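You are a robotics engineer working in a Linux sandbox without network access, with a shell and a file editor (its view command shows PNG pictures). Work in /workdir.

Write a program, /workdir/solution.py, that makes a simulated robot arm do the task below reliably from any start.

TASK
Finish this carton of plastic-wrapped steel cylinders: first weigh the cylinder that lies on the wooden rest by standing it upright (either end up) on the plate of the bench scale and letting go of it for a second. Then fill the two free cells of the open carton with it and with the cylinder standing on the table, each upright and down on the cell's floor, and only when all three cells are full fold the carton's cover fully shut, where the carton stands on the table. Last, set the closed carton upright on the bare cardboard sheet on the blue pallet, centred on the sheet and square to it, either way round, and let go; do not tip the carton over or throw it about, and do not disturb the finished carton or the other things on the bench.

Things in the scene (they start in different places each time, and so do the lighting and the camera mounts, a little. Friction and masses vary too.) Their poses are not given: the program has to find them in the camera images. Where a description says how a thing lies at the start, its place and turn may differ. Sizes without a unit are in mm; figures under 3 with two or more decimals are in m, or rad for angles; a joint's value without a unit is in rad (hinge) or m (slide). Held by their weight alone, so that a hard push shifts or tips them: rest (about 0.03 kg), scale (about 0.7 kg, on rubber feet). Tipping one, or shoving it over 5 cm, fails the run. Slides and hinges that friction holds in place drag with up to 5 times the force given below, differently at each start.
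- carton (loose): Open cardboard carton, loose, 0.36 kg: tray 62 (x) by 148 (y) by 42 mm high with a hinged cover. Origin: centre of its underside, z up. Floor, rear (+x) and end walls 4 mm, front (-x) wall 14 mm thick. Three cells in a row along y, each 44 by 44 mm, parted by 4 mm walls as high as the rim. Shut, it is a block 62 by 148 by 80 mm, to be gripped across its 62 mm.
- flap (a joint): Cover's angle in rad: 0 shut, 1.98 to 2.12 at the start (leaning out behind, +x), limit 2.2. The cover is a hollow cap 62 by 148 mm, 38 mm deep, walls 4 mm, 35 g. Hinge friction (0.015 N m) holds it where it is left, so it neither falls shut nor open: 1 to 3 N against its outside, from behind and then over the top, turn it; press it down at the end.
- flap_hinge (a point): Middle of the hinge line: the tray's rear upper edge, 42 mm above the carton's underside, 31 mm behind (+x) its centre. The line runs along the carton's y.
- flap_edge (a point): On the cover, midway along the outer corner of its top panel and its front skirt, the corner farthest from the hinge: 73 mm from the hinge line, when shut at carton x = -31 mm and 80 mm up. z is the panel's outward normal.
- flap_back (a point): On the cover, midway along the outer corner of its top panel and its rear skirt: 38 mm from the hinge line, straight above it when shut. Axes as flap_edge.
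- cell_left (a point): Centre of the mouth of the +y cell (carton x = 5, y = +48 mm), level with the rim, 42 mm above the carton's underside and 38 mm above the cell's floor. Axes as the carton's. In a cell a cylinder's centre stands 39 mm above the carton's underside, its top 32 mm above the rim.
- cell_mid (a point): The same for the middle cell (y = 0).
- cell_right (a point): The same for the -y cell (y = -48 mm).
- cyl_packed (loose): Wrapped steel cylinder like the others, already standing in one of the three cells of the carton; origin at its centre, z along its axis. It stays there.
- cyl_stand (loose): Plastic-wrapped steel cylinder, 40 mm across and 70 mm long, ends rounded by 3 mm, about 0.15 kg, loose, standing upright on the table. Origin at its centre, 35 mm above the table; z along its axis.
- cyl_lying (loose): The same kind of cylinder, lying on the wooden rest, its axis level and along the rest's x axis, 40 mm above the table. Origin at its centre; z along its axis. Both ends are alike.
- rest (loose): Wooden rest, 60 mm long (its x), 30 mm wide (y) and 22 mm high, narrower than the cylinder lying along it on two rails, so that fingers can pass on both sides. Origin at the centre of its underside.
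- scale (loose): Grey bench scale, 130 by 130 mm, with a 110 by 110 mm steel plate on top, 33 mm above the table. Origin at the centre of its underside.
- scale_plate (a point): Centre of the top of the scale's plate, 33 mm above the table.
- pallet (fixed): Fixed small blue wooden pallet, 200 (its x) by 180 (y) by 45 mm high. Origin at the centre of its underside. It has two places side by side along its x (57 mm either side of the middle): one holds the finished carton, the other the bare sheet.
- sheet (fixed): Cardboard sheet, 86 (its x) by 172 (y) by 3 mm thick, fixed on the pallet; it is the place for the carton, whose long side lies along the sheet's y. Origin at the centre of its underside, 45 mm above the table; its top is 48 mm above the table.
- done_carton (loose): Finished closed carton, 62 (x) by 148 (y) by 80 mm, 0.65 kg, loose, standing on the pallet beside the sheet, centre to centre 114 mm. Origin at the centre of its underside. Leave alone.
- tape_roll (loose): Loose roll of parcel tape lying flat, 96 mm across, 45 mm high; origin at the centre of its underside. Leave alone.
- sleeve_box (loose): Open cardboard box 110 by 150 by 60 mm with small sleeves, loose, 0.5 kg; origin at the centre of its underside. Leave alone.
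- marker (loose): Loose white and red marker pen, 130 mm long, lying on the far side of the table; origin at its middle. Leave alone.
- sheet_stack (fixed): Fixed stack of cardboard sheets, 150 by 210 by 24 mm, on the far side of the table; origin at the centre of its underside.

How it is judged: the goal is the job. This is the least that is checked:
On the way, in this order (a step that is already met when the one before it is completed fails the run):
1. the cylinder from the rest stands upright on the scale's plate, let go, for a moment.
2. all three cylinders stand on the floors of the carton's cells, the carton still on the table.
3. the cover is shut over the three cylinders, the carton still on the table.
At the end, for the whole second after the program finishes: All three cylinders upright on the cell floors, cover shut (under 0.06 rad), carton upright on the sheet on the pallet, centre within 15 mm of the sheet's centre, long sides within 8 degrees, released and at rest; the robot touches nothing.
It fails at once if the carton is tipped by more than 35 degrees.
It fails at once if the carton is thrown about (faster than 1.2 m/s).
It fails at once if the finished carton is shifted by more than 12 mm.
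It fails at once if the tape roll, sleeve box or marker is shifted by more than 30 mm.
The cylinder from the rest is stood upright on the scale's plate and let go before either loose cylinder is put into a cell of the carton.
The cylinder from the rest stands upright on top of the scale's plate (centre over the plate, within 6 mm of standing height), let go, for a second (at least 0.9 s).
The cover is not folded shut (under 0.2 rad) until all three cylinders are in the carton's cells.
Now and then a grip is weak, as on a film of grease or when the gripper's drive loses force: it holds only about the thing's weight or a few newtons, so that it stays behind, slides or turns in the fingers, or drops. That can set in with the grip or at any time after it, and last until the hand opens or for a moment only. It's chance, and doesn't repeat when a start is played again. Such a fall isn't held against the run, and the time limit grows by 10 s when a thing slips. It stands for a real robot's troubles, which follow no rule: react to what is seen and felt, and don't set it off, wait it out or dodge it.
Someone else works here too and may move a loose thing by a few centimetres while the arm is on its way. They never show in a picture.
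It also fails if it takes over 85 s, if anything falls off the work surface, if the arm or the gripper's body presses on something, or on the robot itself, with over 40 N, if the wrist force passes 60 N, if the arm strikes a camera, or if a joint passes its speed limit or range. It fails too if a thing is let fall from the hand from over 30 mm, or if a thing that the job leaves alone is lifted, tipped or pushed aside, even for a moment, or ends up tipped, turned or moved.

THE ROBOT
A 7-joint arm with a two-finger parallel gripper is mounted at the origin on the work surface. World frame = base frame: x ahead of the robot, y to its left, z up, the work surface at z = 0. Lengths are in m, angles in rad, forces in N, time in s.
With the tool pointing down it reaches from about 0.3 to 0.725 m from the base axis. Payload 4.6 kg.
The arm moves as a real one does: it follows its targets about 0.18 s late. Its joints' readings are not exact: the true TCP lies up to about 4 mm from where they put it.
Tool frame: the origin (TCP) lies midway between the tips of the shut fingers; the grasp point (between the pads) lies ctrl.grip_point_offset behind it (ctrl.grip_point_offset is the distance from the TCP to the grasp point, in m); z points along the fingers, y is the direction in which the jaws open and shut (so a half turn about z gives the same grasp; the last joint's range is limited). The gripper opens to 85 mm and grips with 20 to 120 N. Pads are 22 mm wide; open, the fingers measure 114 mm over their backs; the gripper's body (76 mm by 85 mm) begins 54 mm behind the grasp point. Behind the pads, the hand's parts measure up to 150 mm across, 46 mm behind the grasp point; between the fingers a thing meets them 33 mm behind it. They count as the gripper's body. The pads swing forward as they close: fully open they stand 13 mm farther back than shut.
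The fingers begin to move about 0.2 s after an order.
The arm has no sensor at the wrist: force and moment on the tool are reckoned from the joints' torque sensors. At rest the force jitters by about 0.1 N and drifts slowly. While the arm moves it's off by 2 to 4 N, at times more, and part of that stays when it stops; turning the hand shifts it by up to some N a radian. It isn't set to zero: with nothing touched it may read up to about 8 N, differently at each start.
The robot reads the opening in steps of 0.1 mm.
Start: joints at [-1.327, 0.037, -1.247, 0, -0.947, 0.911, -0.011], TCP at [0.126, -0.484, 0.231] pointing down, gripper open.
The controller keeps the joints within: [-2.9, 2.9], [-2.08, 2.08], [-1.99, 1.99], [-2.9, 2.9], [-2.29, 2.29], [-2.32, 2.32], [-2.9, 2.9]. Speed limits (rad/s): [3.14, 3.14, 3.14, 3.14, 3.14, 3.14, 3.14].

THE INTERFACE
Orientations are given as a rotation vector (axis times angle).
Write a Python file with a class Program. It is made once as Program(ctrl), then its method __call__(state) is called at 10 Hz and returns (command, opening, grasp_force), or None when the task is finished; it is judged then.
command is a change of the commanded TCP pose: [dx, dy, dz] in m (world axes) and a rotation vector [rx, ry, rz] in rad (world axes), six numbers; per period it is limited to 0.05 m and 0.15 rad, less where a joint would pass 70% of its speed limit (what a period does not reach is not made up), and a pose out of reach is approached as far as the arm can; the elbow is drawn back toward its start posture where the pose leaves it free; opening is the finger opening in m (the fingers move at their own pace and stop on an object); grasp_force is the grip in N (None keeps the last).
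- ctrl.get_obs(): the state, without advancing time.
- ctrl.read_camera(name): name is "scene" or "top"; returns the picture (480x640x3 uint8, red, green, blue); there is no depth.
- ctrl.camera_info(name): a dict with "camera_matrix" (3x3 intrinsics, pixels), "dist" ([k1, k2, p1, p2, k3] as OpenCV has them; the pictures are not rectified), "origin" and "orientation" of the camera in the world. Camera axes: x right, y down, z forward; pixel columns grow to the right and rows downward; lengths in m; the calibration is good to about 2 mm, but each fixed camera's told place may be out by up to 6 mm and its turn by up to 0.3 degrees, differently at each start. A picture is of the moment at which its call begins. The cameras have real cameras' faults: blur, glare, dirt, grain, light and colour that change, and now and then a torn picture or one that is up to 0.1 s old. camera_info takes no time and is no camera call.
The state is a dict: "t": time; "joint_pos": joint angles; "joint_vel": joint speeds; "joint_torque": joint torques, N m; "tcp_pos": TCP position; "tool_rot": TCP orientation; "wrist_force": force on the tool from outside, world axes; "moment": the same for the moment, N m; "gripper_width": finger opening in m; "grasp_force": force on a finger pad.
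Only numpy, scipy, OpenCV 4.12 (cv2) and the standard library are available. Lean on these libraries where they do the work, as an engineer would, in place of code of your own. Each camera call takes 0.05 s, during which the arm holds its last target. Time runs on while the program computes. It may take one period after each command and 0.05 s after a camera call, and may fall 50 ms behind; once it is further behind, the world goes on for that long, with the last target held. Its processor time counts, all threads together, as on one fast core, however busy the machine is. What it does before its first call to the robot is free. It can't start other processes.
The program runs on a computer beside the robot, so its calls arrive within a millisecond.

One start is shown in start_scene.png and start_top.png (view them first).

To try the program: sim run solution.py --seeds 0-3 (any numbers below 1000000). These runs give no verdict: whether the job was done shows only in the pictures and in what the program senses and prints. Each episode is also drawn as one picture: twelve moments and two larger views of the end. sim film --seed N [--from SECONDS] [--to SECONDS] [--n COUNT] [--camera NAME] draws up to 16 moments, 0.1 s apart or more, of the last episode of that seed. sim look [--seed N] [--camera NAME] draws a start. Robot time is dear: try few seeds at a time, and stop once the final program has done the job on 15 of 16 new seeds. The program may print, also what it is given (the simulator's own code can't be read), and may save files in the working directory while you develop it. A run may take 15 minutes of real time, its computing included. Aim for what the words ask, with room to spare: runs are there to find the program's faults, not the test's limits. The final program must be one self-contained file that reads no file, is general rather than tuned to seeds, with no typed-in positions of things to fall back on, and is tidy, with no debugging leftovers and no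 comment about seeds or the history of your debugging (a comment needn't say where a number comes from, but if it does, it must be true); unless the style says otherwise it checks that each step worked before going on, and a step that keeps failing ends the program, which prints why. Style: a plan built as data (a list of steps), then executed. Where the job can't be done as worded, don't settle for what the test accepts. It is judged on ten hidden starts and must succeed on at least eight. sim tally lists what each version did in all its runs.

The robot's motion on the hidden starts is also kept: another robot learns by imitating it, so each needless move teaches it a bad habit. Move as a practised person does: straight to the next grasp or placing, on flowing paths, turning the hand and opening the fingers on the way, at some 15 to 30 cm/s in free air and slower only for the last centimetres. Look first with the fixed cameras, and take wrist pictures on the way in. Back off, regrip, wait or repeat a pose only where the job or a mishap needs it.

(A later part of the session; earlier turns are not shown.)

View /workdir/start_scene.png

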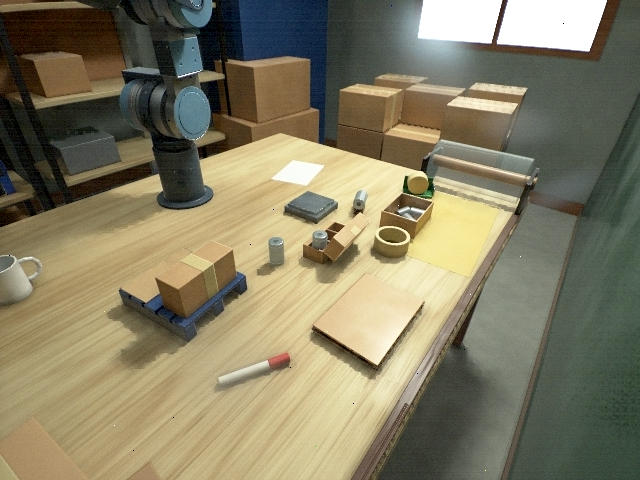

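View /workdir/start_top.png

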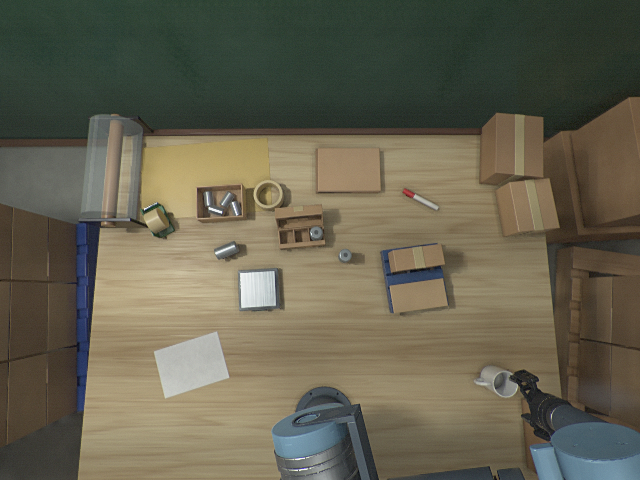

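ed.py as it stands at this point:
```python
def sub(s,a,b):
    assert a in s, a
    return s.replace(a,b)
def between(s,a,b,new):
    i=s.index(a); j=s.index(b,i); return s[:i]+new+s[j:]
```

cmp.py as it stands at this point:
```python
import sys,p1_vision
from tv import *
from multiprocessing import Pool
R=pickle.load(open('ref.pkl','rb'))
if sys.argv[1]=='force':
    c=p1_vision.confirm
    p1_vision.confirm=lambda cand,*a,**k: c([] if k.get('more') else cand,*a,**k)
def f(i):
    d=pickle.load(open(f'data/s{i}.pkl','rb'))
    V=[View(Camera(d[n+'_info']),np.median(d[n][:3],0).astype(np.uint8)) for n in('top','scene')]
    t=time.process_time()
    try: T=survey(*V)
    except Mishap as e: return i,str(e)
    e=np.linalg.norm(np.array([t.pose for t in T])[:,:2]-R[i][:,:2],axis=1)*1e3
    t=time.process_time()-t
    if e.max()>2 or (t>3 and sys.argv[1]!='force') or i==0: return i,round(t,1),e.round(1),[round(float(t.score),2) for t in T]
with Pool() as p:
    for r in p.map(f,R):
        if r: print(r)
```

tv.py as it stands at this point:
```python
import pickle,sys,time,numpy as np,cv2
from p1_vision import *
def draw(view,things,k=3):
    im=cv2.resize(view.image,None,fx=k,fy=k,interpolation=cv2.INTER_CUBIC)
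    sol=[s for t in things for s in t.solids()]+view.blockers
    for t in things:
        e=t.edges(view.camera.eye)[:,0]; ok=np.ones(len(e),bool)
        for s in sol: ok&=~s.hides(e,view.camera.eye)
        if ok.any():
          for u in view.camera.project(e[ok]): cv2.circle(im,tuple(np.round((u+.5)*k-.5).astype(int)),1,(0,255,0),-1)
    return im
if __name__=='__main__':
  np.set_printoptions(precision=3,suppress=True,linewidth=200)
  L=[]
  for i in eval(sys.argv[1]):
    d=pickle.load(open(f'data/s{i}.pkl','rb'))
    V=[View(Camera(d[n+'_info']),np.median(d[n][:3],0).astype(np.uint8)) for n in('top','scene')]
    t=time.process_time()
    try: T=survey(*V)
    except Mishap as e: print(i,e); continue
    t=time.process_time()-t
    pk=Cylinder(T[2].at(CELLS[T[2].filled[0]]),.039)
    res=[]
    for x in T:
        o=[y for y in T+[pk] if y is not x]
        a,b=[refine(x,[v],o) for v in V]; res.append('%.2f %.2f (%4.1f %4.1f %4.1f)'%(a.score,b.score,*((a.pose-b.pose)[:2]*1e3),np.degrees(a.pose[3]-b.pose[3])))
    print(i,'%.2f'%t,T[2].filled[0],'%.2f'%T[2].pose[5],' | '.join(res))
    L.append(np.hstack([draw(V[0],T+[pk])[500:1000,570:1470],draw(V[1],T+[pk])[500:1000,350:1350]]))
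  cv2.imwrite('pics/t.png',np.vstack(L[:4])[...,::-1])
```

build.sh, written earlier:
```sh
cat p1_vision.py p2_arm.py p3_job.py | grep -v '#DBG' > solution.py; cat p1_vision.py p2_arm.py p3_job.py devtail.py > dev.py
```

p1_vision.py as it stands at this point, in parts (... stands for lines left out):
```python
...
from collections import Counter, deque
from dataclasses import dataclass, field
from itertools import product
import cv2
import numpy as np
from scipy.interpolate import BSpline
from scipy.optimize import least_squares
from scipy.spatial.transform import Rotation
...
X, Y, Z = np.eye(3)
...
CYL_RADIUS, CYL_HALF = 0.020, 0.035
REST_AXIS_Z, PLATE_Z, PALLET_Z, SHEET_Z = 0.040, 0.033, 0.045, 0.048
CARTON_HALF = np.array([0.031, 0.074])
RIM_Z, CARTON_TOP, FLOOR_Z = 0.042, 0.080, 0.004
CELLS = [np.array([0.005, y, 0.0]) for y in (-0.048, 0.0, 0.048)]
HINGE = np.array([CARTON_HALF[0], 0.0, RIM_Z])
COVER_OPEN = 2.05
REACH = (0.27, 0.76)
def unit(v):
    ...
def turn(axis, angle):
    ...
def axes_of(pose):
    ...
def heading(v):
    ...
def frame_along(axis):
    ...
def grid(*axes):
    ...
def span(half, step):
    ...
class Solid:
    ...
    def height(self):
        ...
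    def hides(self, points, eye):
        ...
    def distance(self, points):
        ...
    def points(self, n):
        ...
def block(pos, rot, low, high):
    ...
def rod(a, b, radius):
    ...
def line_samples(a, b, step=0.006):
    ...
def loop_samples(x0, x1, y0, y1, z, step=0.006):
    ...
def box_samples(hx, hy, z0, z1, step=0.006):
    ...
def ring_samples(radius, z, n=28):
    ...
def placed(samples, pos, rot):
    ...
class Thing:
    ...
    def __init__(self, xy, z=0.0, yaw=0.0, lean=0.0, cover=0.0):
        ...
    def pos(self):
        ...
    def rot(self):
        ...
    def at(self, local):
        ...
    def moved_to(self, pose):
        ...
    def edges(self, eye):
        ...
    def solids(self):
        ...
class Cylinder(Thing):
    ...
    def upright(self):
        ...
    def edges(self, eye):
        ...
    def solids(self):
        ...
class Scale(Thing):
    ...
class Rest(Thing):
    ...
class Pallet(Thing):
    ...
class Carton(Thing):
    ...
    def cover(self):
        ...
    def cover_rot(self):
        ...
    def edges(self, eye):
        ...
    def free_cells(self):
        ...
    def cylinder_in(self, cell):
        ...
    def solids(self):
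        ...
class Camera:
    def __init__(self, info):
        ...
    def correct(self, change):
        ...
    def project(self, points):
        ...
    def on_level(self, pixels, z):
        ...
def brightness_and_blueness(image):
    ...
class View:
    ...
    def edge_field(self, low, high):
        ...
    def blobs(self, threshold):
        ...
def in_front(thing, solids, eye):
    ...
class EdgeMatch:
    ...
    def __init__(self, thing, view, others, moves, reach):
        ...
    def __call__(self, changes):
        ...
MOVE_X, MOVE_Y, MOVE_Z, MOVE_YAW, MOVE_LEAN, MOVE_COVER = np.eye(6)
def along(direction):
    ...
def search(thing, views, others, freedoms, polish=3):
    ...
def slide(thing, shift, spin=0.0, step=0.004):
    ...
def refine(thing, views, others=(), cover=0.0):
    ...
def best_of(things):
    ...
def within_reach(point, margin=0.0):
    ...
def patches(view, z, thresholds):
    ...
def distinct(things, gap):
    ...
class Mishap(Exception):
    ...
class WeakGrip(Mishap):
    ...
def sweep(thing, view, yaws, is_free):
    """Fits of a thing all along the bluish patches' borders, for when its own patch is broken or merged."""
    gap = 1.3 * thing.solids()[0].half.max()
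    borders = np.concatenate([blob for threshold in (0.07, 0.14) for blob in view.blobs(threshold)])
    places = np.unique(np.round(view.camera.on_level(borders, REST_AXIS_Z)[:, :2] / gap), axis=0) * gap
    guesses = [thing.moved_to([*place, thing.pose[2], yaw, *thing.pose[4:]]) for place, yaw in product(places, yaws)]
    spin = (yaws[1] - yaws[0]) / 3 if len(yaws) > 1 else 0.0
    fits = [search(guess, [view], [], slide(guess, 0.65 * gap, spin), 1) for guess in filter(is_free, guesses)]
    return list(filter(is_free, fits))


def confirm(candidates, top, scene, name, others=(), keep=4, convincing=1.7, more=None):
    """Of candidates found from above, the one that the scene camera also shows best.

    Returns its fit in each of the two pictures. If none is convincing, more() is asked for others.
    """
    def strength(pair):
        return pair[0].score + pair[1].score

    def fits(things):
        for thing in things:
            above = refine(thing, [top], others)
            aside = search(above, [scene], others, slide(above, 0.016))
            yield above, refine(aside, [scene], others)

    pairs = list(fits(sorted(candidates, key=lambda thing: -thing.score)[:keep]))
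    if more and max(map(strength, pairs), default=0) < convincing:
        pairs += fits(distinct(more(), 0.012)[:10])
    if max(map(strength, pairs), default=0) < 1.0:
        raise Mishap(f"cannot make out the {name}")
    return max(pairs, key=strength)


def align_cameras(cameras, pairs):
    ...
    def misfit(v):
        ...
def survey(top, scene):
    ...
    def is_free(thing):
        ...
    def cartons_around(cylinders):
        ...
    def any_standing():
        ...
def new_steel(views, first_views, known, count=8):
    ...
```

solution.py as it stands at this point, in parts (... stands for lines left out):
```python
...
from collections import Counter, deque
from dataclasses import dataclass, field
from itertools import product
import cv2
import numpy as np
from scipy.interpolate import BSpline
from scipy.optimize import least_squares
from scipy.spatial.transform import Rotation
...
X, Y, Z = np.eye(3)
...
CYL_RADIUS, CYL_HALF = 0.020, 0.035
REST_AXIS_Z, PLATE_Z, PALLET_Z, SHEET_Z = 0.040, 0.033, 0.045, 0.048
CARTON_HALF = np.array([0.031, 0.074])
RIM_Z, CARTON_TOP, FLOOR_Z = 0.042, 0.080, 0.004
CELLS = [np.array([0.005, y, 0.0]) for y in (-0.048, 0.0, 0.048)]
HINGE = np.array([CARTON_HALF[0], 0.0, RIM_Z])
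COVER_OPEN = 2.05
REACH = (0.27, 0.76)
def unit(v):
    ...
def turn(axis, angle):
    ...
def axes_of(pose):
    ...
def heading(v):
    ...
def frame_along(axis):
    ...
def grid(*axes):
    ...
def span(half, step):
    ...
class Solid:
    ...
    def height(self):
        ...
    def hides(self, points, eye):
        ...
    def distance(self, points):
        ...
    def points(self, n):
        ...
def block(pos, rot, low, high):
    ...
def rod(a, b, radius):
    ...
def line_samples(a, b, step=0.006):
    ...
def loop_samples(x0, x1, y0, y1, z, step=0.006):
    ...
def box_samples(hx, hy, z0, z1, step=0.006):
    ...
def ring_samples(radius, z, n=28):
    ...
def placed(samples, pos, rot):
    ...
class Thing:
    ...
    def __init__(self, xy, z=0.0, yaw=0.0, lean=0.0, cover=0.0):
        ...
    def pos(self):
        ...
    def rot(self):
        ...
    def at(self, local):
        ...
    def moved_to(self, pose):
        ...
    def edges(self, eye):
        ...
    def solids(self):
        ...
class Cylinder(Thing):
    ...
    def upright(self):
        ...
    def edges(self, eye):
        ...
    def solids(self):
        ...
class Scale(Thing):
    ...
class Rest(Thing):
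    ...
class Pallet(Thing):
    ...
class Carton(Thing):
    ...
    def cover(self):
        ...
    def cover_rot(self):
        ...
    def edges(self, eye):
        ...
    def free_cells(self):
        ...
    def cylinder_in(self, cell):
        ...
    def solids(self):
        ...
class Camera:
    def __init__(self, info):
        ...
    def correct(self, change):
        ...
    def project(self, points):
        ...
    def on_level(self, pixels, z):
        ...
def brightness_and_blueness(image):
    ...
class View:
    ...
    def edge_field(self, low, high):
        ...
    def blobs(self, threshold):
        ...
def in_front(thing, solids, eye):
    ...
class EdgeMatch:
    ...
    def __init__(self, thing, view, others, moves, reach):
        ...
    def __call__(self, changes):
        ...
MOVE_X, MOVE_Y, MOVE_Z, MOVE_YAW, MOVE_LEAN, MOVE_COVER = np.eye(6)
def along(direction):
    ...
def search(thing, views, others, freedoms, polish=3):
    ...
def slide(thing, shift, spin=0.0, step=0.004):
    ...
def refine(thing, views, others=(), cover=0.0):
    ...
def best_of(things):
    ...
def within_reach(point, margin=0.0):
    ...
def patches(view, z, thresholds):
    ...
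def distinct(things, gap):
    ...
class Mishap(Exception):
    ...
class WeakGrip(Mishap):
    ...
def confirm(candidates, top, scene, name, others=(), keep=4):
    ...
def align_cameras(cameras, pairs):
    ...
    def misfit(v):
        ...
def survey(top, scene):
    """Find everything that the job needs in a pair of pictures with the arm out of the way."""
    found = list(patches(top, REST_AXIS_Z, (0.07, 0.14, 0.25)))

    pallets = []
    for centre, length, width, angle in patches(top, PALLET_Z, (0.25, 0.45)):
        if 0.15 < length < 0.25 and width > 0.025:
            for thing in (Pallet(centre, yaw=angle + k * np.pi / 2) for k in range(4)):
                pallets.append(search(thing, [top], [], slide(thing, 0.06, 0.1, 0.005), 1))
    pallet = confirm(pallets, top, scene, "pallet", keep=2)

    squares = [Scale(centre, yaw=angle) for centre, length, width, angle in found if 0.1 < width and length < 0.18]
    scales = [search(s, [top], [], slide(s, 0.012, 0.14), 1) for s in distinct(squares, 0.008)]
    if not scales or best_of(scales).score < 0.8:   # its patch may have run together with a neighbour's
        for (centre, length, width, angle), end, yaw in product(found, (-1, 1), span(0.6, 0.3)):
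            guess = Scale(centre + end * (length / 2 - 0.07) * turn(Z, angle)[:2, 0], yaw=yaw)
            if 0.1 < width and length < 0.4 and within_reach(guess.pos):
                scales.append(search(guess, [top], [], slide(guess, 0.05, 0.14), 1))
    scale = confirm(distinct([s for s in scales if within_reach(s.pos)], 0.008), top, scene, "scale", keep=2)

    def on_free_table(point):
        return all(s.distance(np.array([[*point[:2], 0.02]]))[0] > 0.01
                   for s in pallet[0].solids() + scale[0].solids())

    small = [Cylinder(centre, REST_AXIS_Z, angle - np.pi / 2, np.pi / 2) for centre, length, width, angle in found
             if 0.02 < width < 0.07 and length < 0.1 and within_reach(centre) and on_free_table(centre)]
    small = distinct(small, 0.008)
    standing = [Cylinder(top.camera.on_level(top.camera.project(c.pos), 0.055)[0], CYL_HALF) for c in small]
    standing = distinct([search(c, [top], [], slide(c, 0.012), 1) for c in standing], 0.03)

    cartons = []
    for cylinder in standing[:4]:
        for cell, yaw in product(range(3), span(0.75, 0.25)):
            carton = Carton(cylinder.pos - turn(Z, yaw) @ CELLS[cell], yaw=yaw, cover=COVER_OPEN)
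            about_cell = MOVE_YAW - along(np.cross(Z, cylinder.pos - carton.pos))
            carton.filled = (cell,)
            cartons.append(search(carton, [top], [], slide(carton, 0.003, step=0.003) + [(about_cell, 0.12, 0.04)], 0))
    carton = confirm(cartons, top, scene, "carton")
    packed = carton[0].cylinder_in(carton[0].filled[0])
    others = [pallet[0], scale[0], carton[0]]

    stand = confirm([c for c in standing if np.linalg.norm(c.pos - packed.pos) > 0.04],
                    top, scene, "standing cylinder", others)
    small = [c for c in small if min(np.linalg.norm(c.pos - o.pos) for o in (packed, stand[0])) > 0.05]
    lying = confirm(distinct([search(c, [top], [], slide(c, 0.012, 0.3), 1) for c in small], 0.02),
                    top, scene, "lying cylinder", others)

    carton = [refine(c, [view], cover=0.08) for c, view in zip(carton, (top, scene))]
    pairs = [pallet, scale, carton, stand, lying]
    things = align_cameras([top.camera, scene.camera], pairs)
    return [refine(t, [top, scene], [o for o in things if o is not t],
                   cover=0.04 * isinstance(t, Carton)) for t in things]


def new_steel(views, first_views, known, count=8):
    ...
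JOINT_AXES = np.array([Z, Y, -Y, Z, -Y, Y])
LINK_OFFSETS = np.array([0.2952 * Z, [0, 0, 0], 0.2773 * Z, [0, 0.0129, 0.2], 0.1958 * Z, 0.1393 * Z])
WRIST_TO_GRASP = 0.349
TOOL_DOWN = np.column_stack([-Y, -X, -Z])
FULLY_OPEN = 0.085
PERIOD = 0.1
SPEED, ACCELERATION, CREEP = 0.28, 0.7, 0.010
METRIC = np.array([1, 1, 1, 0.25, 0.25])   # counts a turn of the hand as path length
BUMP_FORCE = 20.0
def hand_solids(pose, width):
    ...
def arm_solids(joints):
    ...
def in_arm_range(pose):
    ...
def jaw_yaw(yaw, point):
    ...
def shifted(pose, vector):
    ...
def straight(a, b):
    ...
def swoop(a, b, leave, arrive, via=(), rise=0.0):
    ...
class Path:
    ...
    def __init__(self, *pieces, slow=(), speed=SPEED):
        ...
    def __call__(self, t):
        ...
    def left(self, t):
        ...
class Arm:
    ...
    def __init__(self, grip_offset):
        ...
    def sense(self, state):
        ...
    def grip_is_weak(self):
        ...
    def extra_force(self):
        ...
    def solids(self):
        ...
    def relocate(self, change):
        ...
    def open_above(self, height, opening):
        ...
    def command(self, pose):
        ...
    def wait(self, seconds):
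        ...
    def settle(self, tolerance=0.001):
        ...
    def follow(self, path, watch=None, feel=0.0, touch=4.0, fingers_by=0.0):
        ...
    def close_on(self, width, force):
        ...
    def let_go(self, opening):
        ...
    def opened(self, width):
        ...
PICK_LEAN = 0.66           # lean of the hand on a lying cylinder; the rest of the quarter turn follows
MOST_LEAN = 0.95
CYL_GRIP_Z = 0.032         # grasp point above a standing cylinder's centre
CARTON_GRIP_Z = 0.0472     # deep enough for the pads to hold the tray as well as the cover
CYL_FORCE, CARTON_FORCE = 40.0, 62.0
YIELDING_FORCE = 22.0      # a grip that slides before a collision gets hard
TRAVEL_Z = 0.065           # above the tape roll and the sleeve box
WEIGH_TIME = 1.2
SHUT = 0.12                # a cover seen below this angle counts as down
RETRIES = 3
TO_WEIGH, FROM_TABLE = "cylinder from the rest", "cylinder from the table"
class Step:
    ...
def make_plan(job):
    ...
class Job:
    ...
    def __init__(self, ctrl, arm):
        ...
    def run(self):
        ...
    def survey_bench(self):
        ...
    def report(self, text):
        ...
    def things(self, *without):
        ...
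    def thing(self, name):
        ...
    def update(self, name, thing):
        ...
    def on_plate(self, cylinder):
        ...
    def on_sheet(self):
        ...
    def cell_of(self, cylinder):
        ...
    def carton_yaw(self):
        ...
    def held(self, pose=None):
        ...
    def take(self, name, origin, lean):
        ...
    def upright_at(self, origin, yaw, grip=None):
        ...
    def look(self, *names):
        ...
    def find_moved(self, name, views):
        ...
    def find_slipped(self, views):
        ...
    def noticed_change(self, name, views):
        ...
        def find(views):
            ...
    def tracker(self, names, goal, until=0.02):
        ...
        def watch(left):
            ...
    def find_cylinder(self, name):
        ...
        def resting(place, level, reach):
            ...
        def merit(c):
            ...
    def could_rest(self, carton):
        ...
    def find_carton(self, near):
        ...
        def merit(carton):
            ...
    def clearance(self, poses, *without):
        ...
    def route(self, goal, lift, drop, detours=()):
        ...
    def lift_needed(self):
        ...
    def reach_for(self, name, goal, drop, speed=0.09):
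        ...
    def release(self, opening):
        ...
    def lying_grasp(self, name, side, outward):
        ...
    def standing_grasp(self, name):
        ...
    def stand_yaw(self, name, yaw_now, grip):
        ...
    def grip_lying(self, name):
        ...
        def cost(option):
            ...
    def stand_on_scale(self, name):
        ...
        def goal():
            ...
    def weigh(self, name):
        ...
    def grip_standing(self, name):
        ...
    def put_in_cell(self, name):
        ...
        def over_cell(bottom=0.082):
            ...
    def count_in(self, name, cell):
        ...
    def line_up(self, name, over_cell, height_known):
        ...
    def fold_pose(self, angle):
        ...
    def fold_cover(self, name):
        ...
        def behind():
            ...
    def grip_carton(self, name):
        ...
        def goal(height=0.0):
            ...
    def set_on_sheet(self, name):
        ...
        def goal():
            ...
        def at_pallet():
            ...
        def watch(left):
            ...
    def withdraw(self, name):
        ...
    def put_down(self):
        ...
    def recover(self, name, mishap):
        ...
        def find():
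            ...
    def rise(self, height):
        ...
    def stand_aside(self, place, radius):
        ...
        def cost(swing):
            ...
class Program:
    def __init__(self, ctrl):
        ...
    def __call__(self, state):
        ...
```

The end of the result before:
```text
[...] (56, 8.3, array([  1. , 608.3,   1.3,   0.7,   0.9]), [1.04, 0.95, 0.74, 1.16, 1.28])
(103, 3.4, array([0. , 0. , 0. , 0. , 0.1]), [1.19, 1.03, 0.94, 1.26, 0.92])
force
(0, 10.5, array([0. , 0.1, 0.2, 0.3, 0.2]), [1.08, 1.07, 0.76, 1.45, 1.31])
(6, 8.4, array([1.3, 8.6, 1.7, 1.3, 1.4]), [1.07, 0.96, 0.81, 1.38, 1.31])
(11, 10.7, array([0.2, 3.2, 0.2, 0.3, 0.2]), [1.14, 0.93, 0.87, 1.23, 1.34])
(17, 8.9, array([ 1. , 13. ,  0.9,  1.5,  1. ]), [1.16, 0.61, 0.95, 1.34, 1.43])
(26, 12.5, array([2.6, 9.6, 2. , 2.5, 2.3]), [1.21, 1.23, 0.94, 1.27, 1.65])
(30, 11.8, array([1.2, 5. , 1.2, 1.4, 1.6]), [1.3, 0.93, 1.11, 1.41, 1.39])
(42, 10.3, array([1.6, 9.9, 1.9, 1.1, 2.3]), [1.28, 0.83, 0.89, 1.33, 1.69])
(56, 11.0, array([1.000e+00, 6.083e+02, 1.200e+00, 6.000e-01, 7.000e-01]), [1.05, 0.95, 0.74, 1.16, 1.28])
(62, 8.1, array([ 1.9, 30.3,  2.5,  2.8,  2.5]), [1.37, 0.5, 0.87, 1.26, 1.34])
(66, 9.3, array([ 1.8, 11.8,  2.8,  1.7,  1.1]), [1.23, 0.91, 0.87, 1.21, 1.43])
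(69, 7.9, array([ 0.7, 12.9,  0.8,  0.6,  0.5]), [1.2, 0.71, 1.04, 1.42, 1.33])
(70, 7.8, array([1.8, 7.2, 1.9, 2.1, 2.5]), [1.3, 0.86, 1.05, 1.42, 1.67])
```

```bash
cd /workdir && python - <<'E'
from ed import *
s=open('p1_vision.py').read()
s=sub(s,"    return list(filter(is_free, fits))\n","""    fits = distinct(filter(is_free, fits), 0.02)[:10]
    return list(filter(is_free, [search(fit, [view], [], slide(fit, 0.5 * gap, 2 * spin), 1) for fit in fits]))
""")
s=sub(s,"pairs += fits(distinct(more(), 0.012)[:10])","pairs += fits(distinct(more(), 0.008)[:10])")
open('p1_vision.py','w').write(s)
E
OMP_NUM_THREADS=1 python cmp.py n; echo force; OMP_NUM_THREADS=1 python cmp.py force;  OMP_NUM_THREADS=1 python tv.py '[56,26,46,103]'
```

View /workdir/pics/t.png

```text
(0, 2.6, array([0., 0., 0., 0., 0.]), [1.08, 1.07, 0.76, 1.45, 1.31])
(46, 7.5, array([0.1, 0.1, 0.2, 0.1, 0.2]), [1.38, 1.14, 0.93, 1.38, 1.55])
(51, 4.4, array([0., 0., 0., 0., 0.]), [1.08, 1.07, 0.62, 1.23, 1.47])
(56, 7.9, array([  0.9, 608.4,   1.1,   0.9,   0.9]), [1.04, 0.95, 0.74, 1.16, 1.28])
(103, 3.9, array([0. , 0. , 0. , 0. , 0.1]), [1.19, 1.03, 0.94, 1.26, 0.92])
force
(0, 11.9, array([0. , 0.1, 0.2, 0.3, 0.2]), [1.08, 1.07, 0.76, 1.45, 1.31])
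(26, 10.1, array([2.6, 9.6, 2. , 2.5, 2.3]), [1.21, 1.23, 0.94, 1.27, 1.65])
(56, 11.6, array([9.000e-01, 6.083e+02, 1.100e+00, 6.000e-01, 9.000e-01]), [1.05, 0.95, 0.74, 1.16, 1.28])
56 6.00 0 2.05 1.31 0.70 ( 0.5  0.4 -0.9) | 1.17 0.62 ( 1.1  0.9 -0.8) | 0.72 0.57 (-1.1 -0.8  0.3) | 1.32 0.90 ( 0.0 -0.5  0.0) | 1.54 0.87 (-0.4 -0.5 -0.1)
26 1.53 0 2.09 0.97 1.50 (-3.0 -0.9 -1.4) | 0.92 1.28 (-5.0  0.4  0.1) | 0.70 1.06 ( 0.1  0.1 -0.4) | 1.24 1.16 ( 1.5 -0.6  0.0) | 1.62 1.48 ( 2.1 -0.8 -0.5)
46 5.78 0 2.10 1.38 1.33 (-0.6  0.1  0.1) | 1.02 1.26 ( 0.1  0.6  0.1) | 0.64 1.08 (-1.5  0.0  0.2) | 1.28 1.29 ( 0.7 -0.4  0.0) | 1.60 1.32 (-0.5 -1.0  0.1)
103 3.76 0 2.10 1.12 1.24 ( 0.7 -0.2 -0.2) | 0.98 1.20 (-2.2  3.7 -0.2) | 0.64 1.10 ( 0.5  0.4 -0.9) | 1.43 0.98 (-1.1  0.9  0.0) | 1.00 0.78 (-3.7  2.6 -0.2)
```

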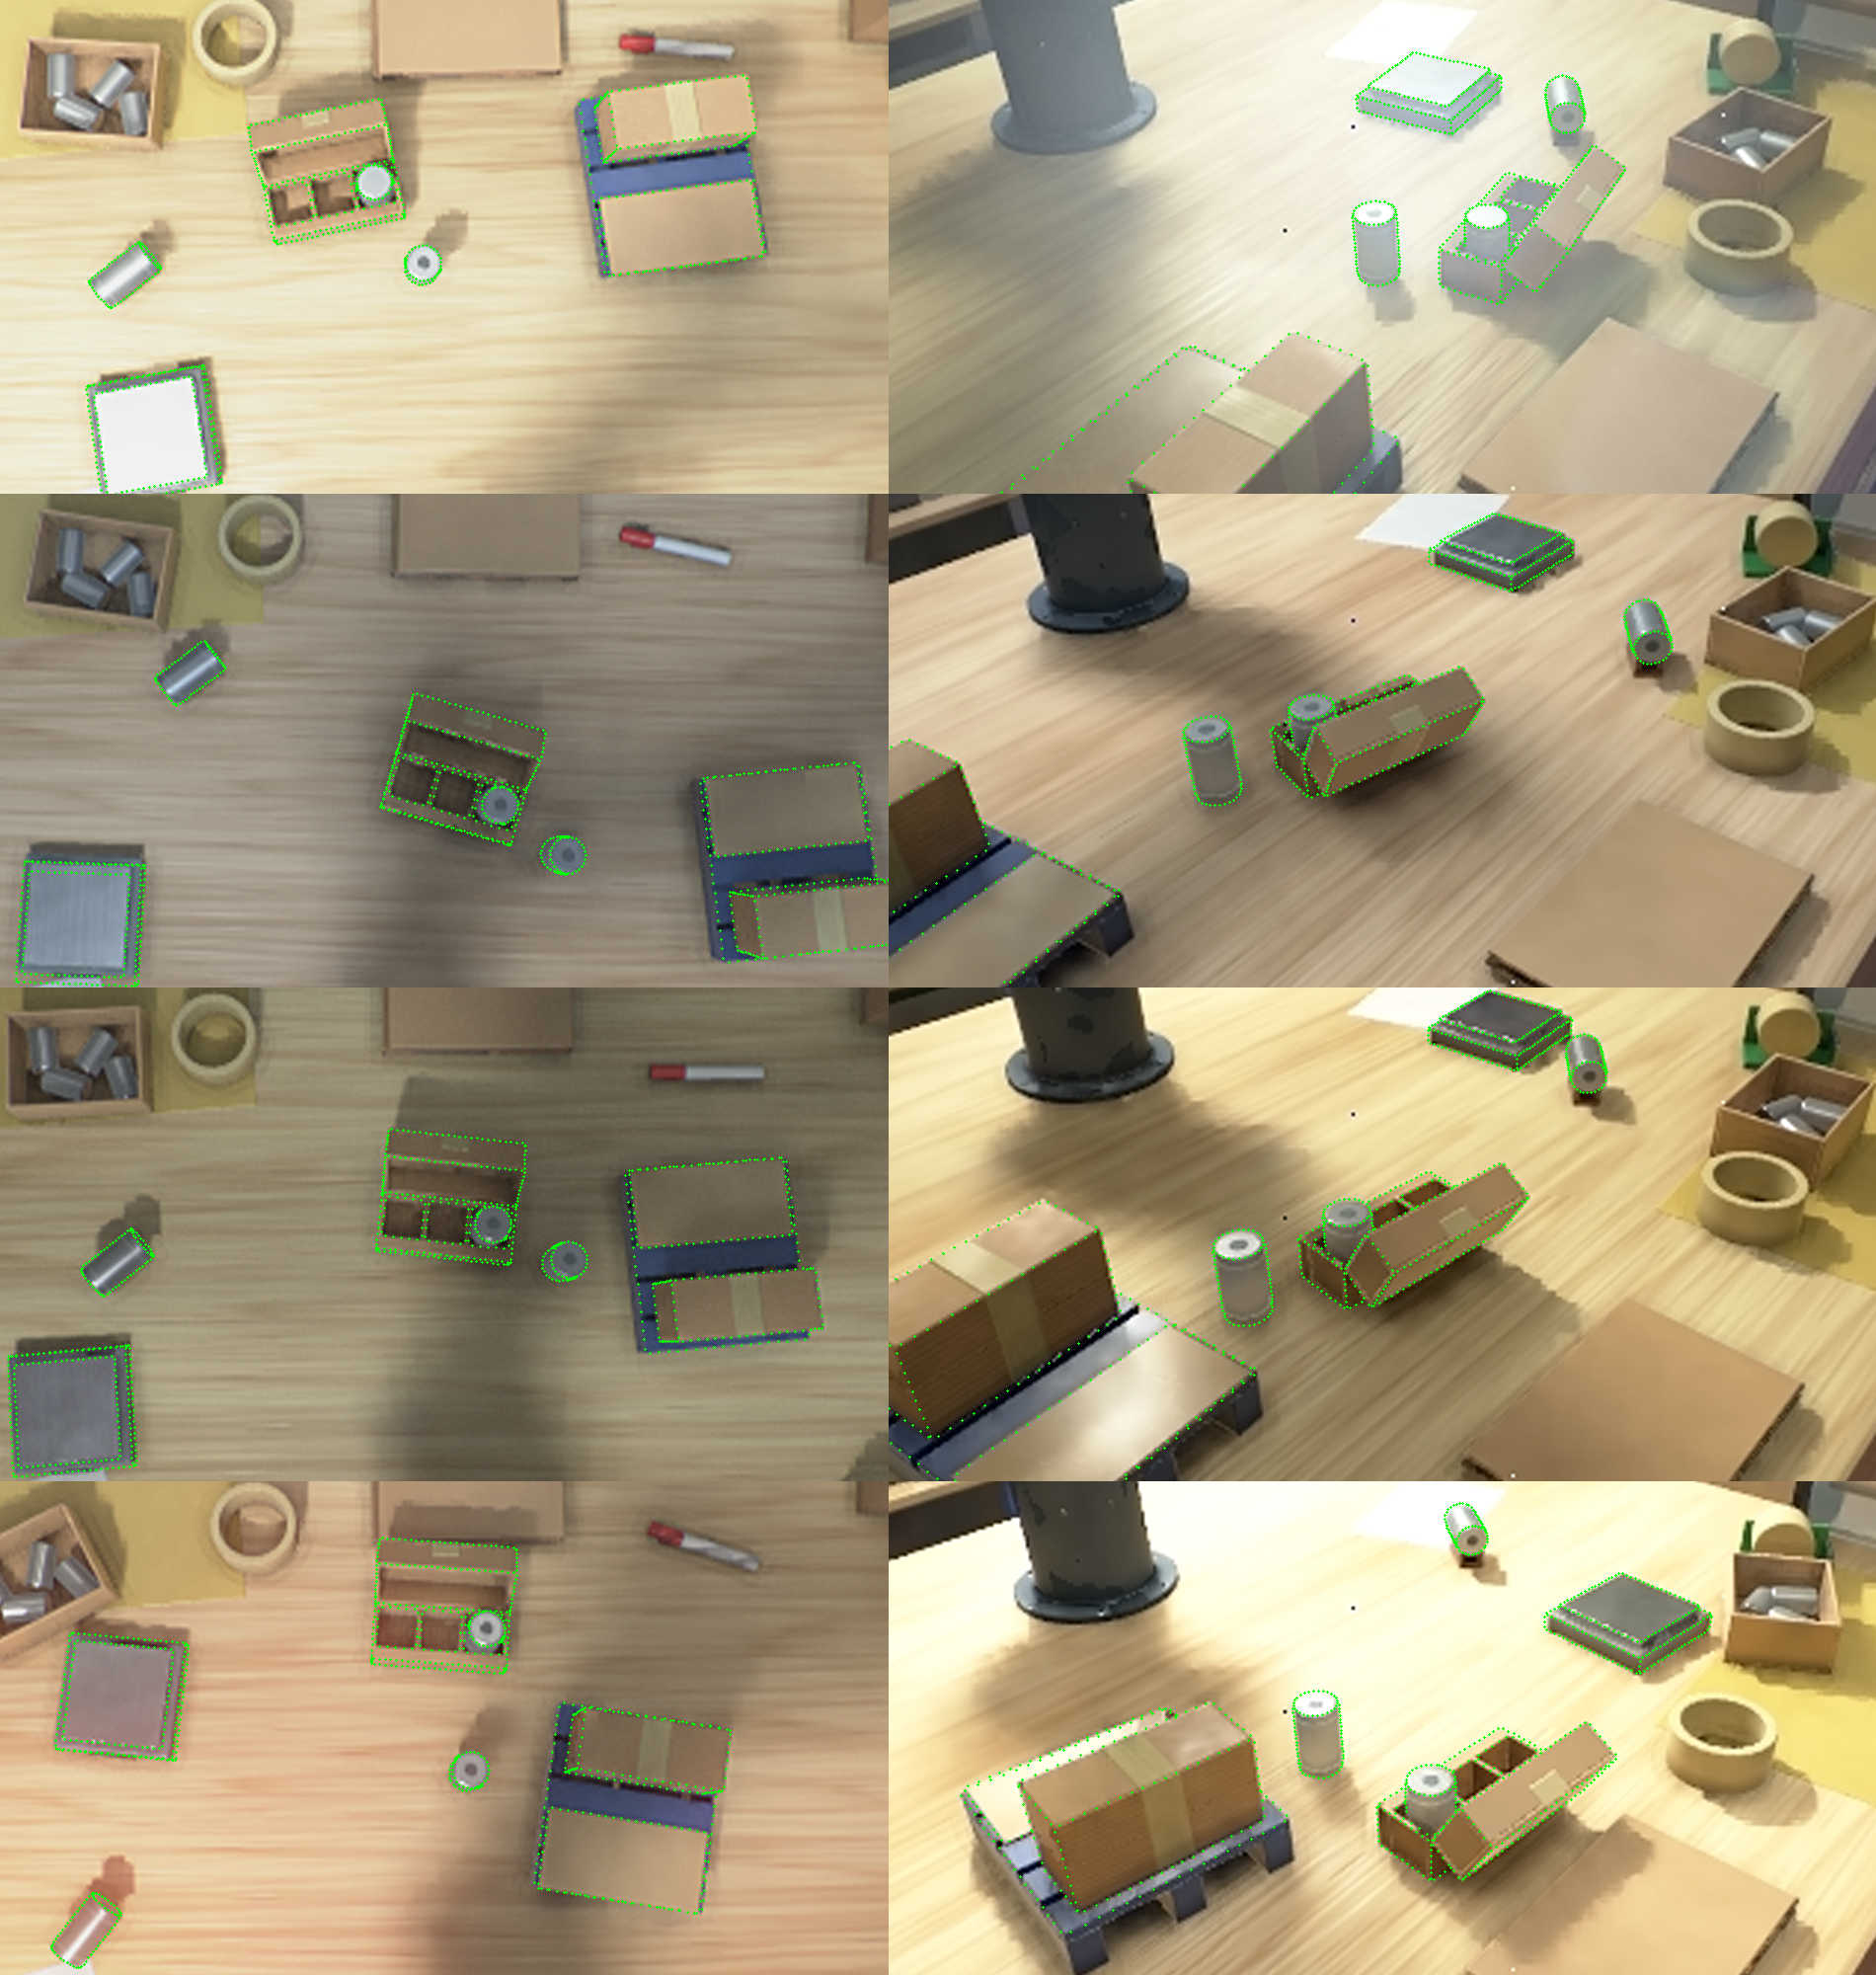

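```bash
cd /workdir && sed -i 's/slide(s, 0.012, 0.14), 1) for s in distinct/slide(s, 0.024, 0.14), 1) for s in distinct/' p1_vision.py && OMP_NUM_THREADS=1 python cmp.py n; sh build.sh; awk 'length>120{print FILENAME": "FNR": "length}' solution.py; sim run dev.py --seeds 103,56,42,51 2>&1 | cut -c1-260
```

```text
(0, 2.2, array([0., 0., 0., 0., 0.]), [1.08, 1.07, 0.76, 1.45, 1.31])
(26, 2.4, array([2.5, 9.7, 2. , 2.4, 2.2]), [1.2, 1.23, 0.94, 1.27, 1.65])
(42, 3.2, array([0., 0., 0., 0., 0.]), [1.28, 1.23, 0.9, 1.33, 1.81])
(46, 7.7, array([0.1, 0.1, 0.2, 0.1, 0.2]), [1.38, 1.14, 0.93, 1.38, 1.55])
(51, 4.4, array([0., 0., 0., 0., 0.]), [1.08, 1.07, 0.62, 1.23, 1.47])
(56, 8.4, array([  0.9, 608.4,   1.1,   0.9,   0.9]), [1.04, 0.95, 0.74, 1.16, 1.28])
(103, 4.4, array([0. , 0. , 0. , 0. , 0.1]), [1.19, 1.03, 0.94, 1.26, 0.92])
seed 103: ran (36.78 s, 1.43 s of it while the program computed)
  peaks (forces smoothed over 0.04 s; joint_speed as a share of its limit): {'wrist_N': 35.8, 'joint_speed': 0.4}; upsets: ['scale was moved 18 mm at 5.4 s']
  printed:
    key 393930
    8.9 s: the scale has been moved
    hover [-1.1 -0.8  1.9] 1.04
    bottom 6.7 [ 0.2  0.6 -1.9]
    hover [-0.9 -0.7  1.4] 0.97
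    bottom 6.7 [ 0.5 -1.4 -0.6]
    sheet True 0.0477
    final [1.8 1.8 0. ] -0.004 0.0 0.69 0.83
    35.3 s: done
    1.5:grip_lying 7.4:stand_on_scale 12.2:weigh 13.6:rel[-0.2 -1.1  0. ] 13.6:grip_standing 14.3:rel[ 2.  -0.2  0. ] 14.3:put_in_cell 16.4:rel[-1.7  0.   0. ] 18.4:grip_standing 21.1:rel[ 0.5 -0.   0. ] 21.1:put_in_cell 22.9:rel[-1.3 -0.2  0. ] 25.0:fold_cove
seed 56: ran (41.81 s, 3.06 s of it while the program computed)
  peaks (forces smoothed over 0.04 s; joint_speed as a share of its limit): {'wrist_N': 44.54, 'joint_speed': 0.49}
  printed:
    key 405684
    slipratio 0.34 0.50 [ 0.006 -0.188]
    hover [ 0.8  0.5 -3. ] 0.84
    bottom 33.6 [0.2 0.  0.7]
    19.1 s: the cylinder from the rest caught on the rim
    hover [-0.6 -0.4 -0.1] 0.8
    bottom 32.9 [-0.5 -1.6  2.9]
    20.9 s: the cylinder from the rest caught on the rim
    hover [0.5 0.3 0. ] 0.82
    bottom 6.6 [-0.9 -0.   0.9]
    hover [-0.5 -0.3 -0.8] 0.65
    bottom 6.6 [ 0.3  1.1 -1.5]
    sheet True 0.0482
    final [1.  0.7 0. ] -0.0 -0.01 0.58 0.82
    40.4 s: done
    3.1:grip_lying 8.6:stand_on_scale 13.6:weigh 15.0:rel[1.9 0.1 0. ] 15.0:grip_standing 15.7:put_in_cell 17.9:rel[ 1.9 -1.1  0. ] 19.8:rel[-0.5 -0.6  0. ] 21.6:rel[0.5 0.3 0. ] 23.6:grip_standing 26.3:rel[1.  0.2 0. ] 26.3:put_in_cell 28.0:rel[-0.3 -0.7  0. 
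seed 42: ran (37.45 s, 1.3 s of it while the program computed)
  peaks (forces smoothed over 0.04 s; joint_speed as a share of its limit): {'wrist_N': 24.52, 'joint_speed': 0.47}
  printed:
    key 384194
    slipratio 0.62 0.90 [ 0.003 -0.263]
    hover [-1.3 -1.3  1. ] 1.39
    bottom 6.6 [-0.7  1.  -0.1]
    hover [0.3 0.3 1.4] 1.07
    bottom 6.6 [-0.   2.2  1.1]
    sheet True 0.0486
    final [ 2.2 -0.6  0. ] 0.006 0.015 0.61 0.96
    36.0 s: done
    1.2:grip_lying 6.9:stand_on_scale 11.8:weigh 13.2:rel[0.5 0.1 0. ] 13.2:grip_standing 13.9:rel[ 3.2 -0.2  0. ] 13.9:put_in_cell 16.0:rel[-1.8 -0.9  0. ] 18.1:grip_standing 21.8:put_in_cell 24.1:rel[-0.4  0.9  0. ] 26.1:fold_cover 29.5:rel[0.  0.  0.4] 29.5
seed 51: ran (35.13 s, 1.18 s of it while the program computed)
  peaks (forces smoothed over 0.04 s; joint_speed as a share of its limit): {'wrist_N': 28.77, 'joint_speed': 0.48}
  printed:
    key 408788
    slipratio 0.46 0.57 [0.003 0.019]
    hover [-1.  -0.7  1. ] 1.06
    bottom 6.6 [ 0.6 -0.1  0.7]
    hover [-0.3 -0.2  1.1] 0.95
    bottom 6.6 [-0.7  0.2 -0.3]
    sheet True 0.0478
    final [-2.1  0.6  0. ] 0.002 0.012 0.67 0.83
    33.7 s: done
    1.3:grip_lying 6.6:stand_on_scale 11.0:weigh 12.4:rel[-2.2 -1.1  0. ] 12.4:grip_standing 13.1:rel[ 2.2 -0.6  0. ] 13.1:put_in_cell 15.2:rel[-1.4 -0.3  0. ] 17.3:grip_standing 19.9:rel[ 1.  -0.3  0. ] 19.9:put_in_cell 21.6:rel[-0.7  0.2  0. ] 23.6:fold_cove
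seed 42 drawn, picture: /workdir/pics/film_117_42.png
seed 51 drawn, picture: /workdir/pics/film_117_51.png
seed 56 drawn, picture: /workdir/pics/film_117_56.png
seed 103 drawn, picture: /workdir/pics/film_117_103.png
4 run
```

```bash
cd /workdir && python show.py 405684 s 17.8 23 | cut -c1-140; python show.py 405684 p 14.5 22
```

View /workdir/pics/t.png

```text
17.82 put_in_ce [574.1 116.3 151.7  10.3   0.1] [ 0.1 -0.3 -2.1] [0.8 0.7 1. ] [ 0.8 -3.5] 38.5 40
17.92 put_in_ce [576.2 115.  150.9  10.3   0.1] [-0.4  0.3 -4.7] [1.3 0.3 1.8] [-0.  -5.1] 38.5 40
18.07 put_in_ce [576.2 114.9 149.9  10.3   0.1] [ -1.5   1.8 -17.9] [1.  1.3 0.7] [ 1.5 -3.3] 38.5 40
18.17 put_in_ce [575.6 114.7 147.1  10.3   0.1] [ -0.9   2.  -26.6] [0.8 0.9 2.3] [ 0.9 -4.1] 38.5 40
18.27 put_in_ce [575.5 115.1 139.3  10.1   0.1] [ -0.8   1.7 -23.8] [2.1 0.9 2.3] [ 0.5 -6.1] 38.5 40
18.37 put_in_ce [575.  115.7 129.1  10.1   0.1] [ -0.2   1.1 -15.4] [2.1 0.8 0.7] [ 0.7 -5.5] 38.5 40
18.47 put_in_ce [574.6 116.  121.3  10.1   0.1] [ 0.1  0.8 -9.5] [0.8 1.1 0.8] [ 1.1 -3.6] 38.5 40
18.57 put_in_ce [574.6 116.2 116.9  10.1   0.1] [ 0.1  0.6 -6.8] [1.8 0.3 1. ] [ 0.  -4.9] 38.5 40
18.67 put_in_ce [574.8 116.3 114.2  10.1   0.1] [-0.   0.4 -5.9] [0.9 0.  0.9] [-0.4 -3.7] 38.5 40
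18.77 put_in_ce [574.8 116.4 112.   10.1   0.1] [-0.1  0.4 -7.9] [1.5 0.5 2.2] [ 0.2 -5.6] 38.5 40
18.87 put_in_ce [574.8 116.5 109.8  10.1   0.1] [ -0.1   0.3 -16.5] [1.7 0.4 1.8] [ 0.  -5.3] 38.5 40
18.97 put_in_ce [575.1 117.  107.2  10.1   0. ] [0. 0. 1.] [-7.6  7.5 35.6] [12.3 14.4] 38.5 43
19.07 put_in_ce [575.5 118.3 103.2  10.1  -0.1] [-0.4 -1.2  8.5] [2.2 1.  1.4] [ 1.6 -5.8] 38.5 42
19.17 put_in_ce [574.6 117.9 102.9  10.1  -0. ] [ 0.4 -1.  19.3] [1.5 0.4 0.3] [ 1.2 -4.7] 38.5 42
19.27 put_in_ce [574.8 117.6 107.8  10.1  -0. ] [ 0.  -0.7 30.1] [ 2.3  0.6 -1.2] [ 1.3 -3.6] 38.5 42
19.37 put_in_ce [575.  117.3 116.3  10.1   0. ] [-0.3 -0.5 31.9] [ 1.2  0.4 -2.2] [ 0.5 -1.4] 38.5 42
19.47 put_in_ce [575.1 117.1 128.1  10.1   0. ] [-0.4 -0.3 23.4] [ 1.9  1.1 -0.9] [ 1.5 -2.9] 38.5 42
19.57 put_in_ce [575.3 116.9 139.5  10.1   0. ] [-0.6 -0.2 12.1] [ 1.7  0.9 -0.7] [ 1.1 -2.5] 38.5 42
19.67 put_in_ce [575.2 116.8 146.6  10.1   0. ] [-0.5 -0.   5. ] [ 1.9  0.2 -0.8] [ 0.1 -2.5] 38.5 42
19.77 put_in_ce [574.4 116.1 149.7  10.1   0. ] [-0.2  0.2 -1.7] [ 0.7  0.  -1.9] [ 0.1 -0.3] 38.5 42
19.92 put_in_ce [574.  116.  150.9  10.1   0. ] [  0.5   0.9 -17.1] [ 1.7  1.5 -0.9] [ 2.2 -3. ] 38.5 42
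20.02 put_in_ce [574.  116.  149.5  10.1   0. ] [  0.5   0.9 -27.8] [1.9 0.8 0.8] [ 0.9 -4.3] 38.5 42
20.12 put_in_ce [574.8 116.1 141.8  10.1   0. ] [ -0.3   0.8 -26. ] [2.  0.2 1.8] [-0.2 -5.4] 38.5 42
20.22 put_in_ce [574.5 116.1 131.   10.1   0. ] [ -0.    0.8 -17.1] [2.  0.1 1.8] [-0.5 -6.2] 38.5 42
20.32 put_in_ce [574.3 116.2 122.4  10.1   0. ] [  0.2   0.7 -10.4] [ 1.6 -0.5  0.7] [-0.9 -5.1] 38.5 42
20.42 put_in_ce [574.4 116.3 117.5  10.1   0. ] [ 0.1  0.6 -7.3] [ 1.7 -0.3  2.6] [-1.1 -6.7] 38.5 42
20.52 put_in_ce [574.5 116.5 114.5  10.1   0. ] [-0.   0.4 -6.1] [0.7 0.6 2.2] [ 0.3 -4.8] 38.5 42
20.62 put_in_ce [574.6 116.6 112.3  10.2   0. ] [-0.1  0.3 -7.3] [1.  1.1 2.2] [ 0.8 -5. ] 38.5 42
20.72 put_in_ce [574.6 116.7 110.1  10.2   0. ] [ -0.1   0.2 -15.1] [ 1.4 -0.5  1.9] [-1.4 -5.3] 38.5 42
20.82 put_in_ce [574.8 116.8 107.3  10.2   0. ] [0. 0. 1.] [-2.5  5.3 23.7] [8.9 4.6] 38.5 44
20.92 put_in_ce [574.7 116.9 102.5  10.2   0. ] [ 0.1 -0.1  9.3] [1.9 2.9 0.6] [ 5.8 -5.1] 38.5 42
21.02 put_in_ce [574.4 116.9 103.3  10.2   0. ] [ 0.3  0.  19. ] [1.2 1.7 0.5] [ 4.1 -4.3] 38.5 42
21.12 put_in_ce [574.7 116.9 108.2  10.2   0. ] [-0.1 -0.  29.6] [ 1.3  1.1 -1.6] [ 2.  -1.9] 38.5 42
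21.22 put_in_ce [574.7 116.7 116.5  10.2   0.1] [-0.2  0.2 31.7] [ 0.8  0.6 -2.1] [ 1. -1.] 38.5 42
21.32 put_in_ce [574.9 116.7 128.4  10.2   0.1] [-0.4  0.2 23.2] [ 1.5  1.1 -1.7] [ 1.7 -1.5] 38.5 42
21.42 put_in_ce [575.1 116.7 139.6  10.2   0.1] [-0.6  0.2 12. ] [ 2.4  0.3 -2.2] [ 0.8 -2. ] 38.5 42
21.52 put_in_ce [575.  116.7 146.7  10.2   0.1] [-0.5  0.2  4.9] [ 2.6  0.6 -0.8] [ 0.7 -3.6] 38.5 42
21.62 put_in_ce [575.3 117.  149.7  10.2   0.1] [-0.7  0.6 -1.6] [ 2.3  0.3 -0.9] [ 0.4 -3.6] 38.5 42
21.77 put_in_ce [575.  117.  150.9  10.2   0.1] [ -2.1   2.3 -16.9] [ 2.5  0.1 -0.5] [ 0.2 -4.3] 38.5 42
21.87 put_in_ce [574.5 116.9 149.3  10.2   0.1] [ -1.9   2.7 -27.4] [2.1 0.1 0.7] [ 0.2 -4.1] 38.5 42
21.97 put_in_ce [573.9 117.7 141.6  10.2   0.1] [ -1.3   1.9 -26.9] [1.5 0.5 2.4] [ 0.1 -5.5] 38.5 42
22.07 put_in_ce [573.2 118.5 131.2  10.2   0.1] [ -0.6   1.  -18.8] [1.1 0.5 1. ] [ 0.4 -4.1] 38.5 42
22.17 put_in_ce [572.7 119.  122.1  10.2   0. ] [ -0.    0.6 -11.5] [1.5 0.1 1.2] [-0.4 -5.4] 38.5 42
22.27 put_in_ce [572.5 119.2 116.6  10.2   0. ] [ 0.1  0.4 -7.7] [2.5 0.1 1.3] [-0.4 -6.4] 38.5 42
22.37 put_in_ce [572.6 119.3 113.3  10.2   0. ] [-0.   0.3 -7.3] [1.8 0.9 2. ] [ 0.6 -5.8] 38.5 42
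22.47 put_in_ce [572.7 119.3 110.9  10.2   0. ] [ -0.1   0.3 -13.9] [ 1.6 -0.1  1.3] [-0.5 -4.9] 38.5 42
22.57 put_in_ce [572.8 119.4 107.9  10.2   0. ] [ -0.2   0.2 -23.2] [1.5 0.8 1.9] [ 0.6 -5.2] 38.5 42
22.67 put_in_ce [572.9 119.4 101.8  10.2   0. ] [ -0.3   0.2 -23.6] [1.2 0.6 1.5] [ 0.4 -4.2] 38.5 42
22.77 put_in_ce [572.8 119.4  92.6  10.2   0. ] [ -0.2   0.2 -16. ] [ 1.7 -0.3  1.5] [-0.8 -5.6] 38.5 42
22.87 put_in_ce [572.5 119.4  84.6  10.2   0. ] [ 0.1  0.2 -8.9] [1.9 1.1 1.8] [ 0.8 -6.4] 38.5 42
22.97 put_in_ce [572.4 119.4  79.9  10.2   0. ] [ 0.2  0.2 -4.4] [1.1 0.2 1.5] [-0.2 -4.8] 38.5 42
```

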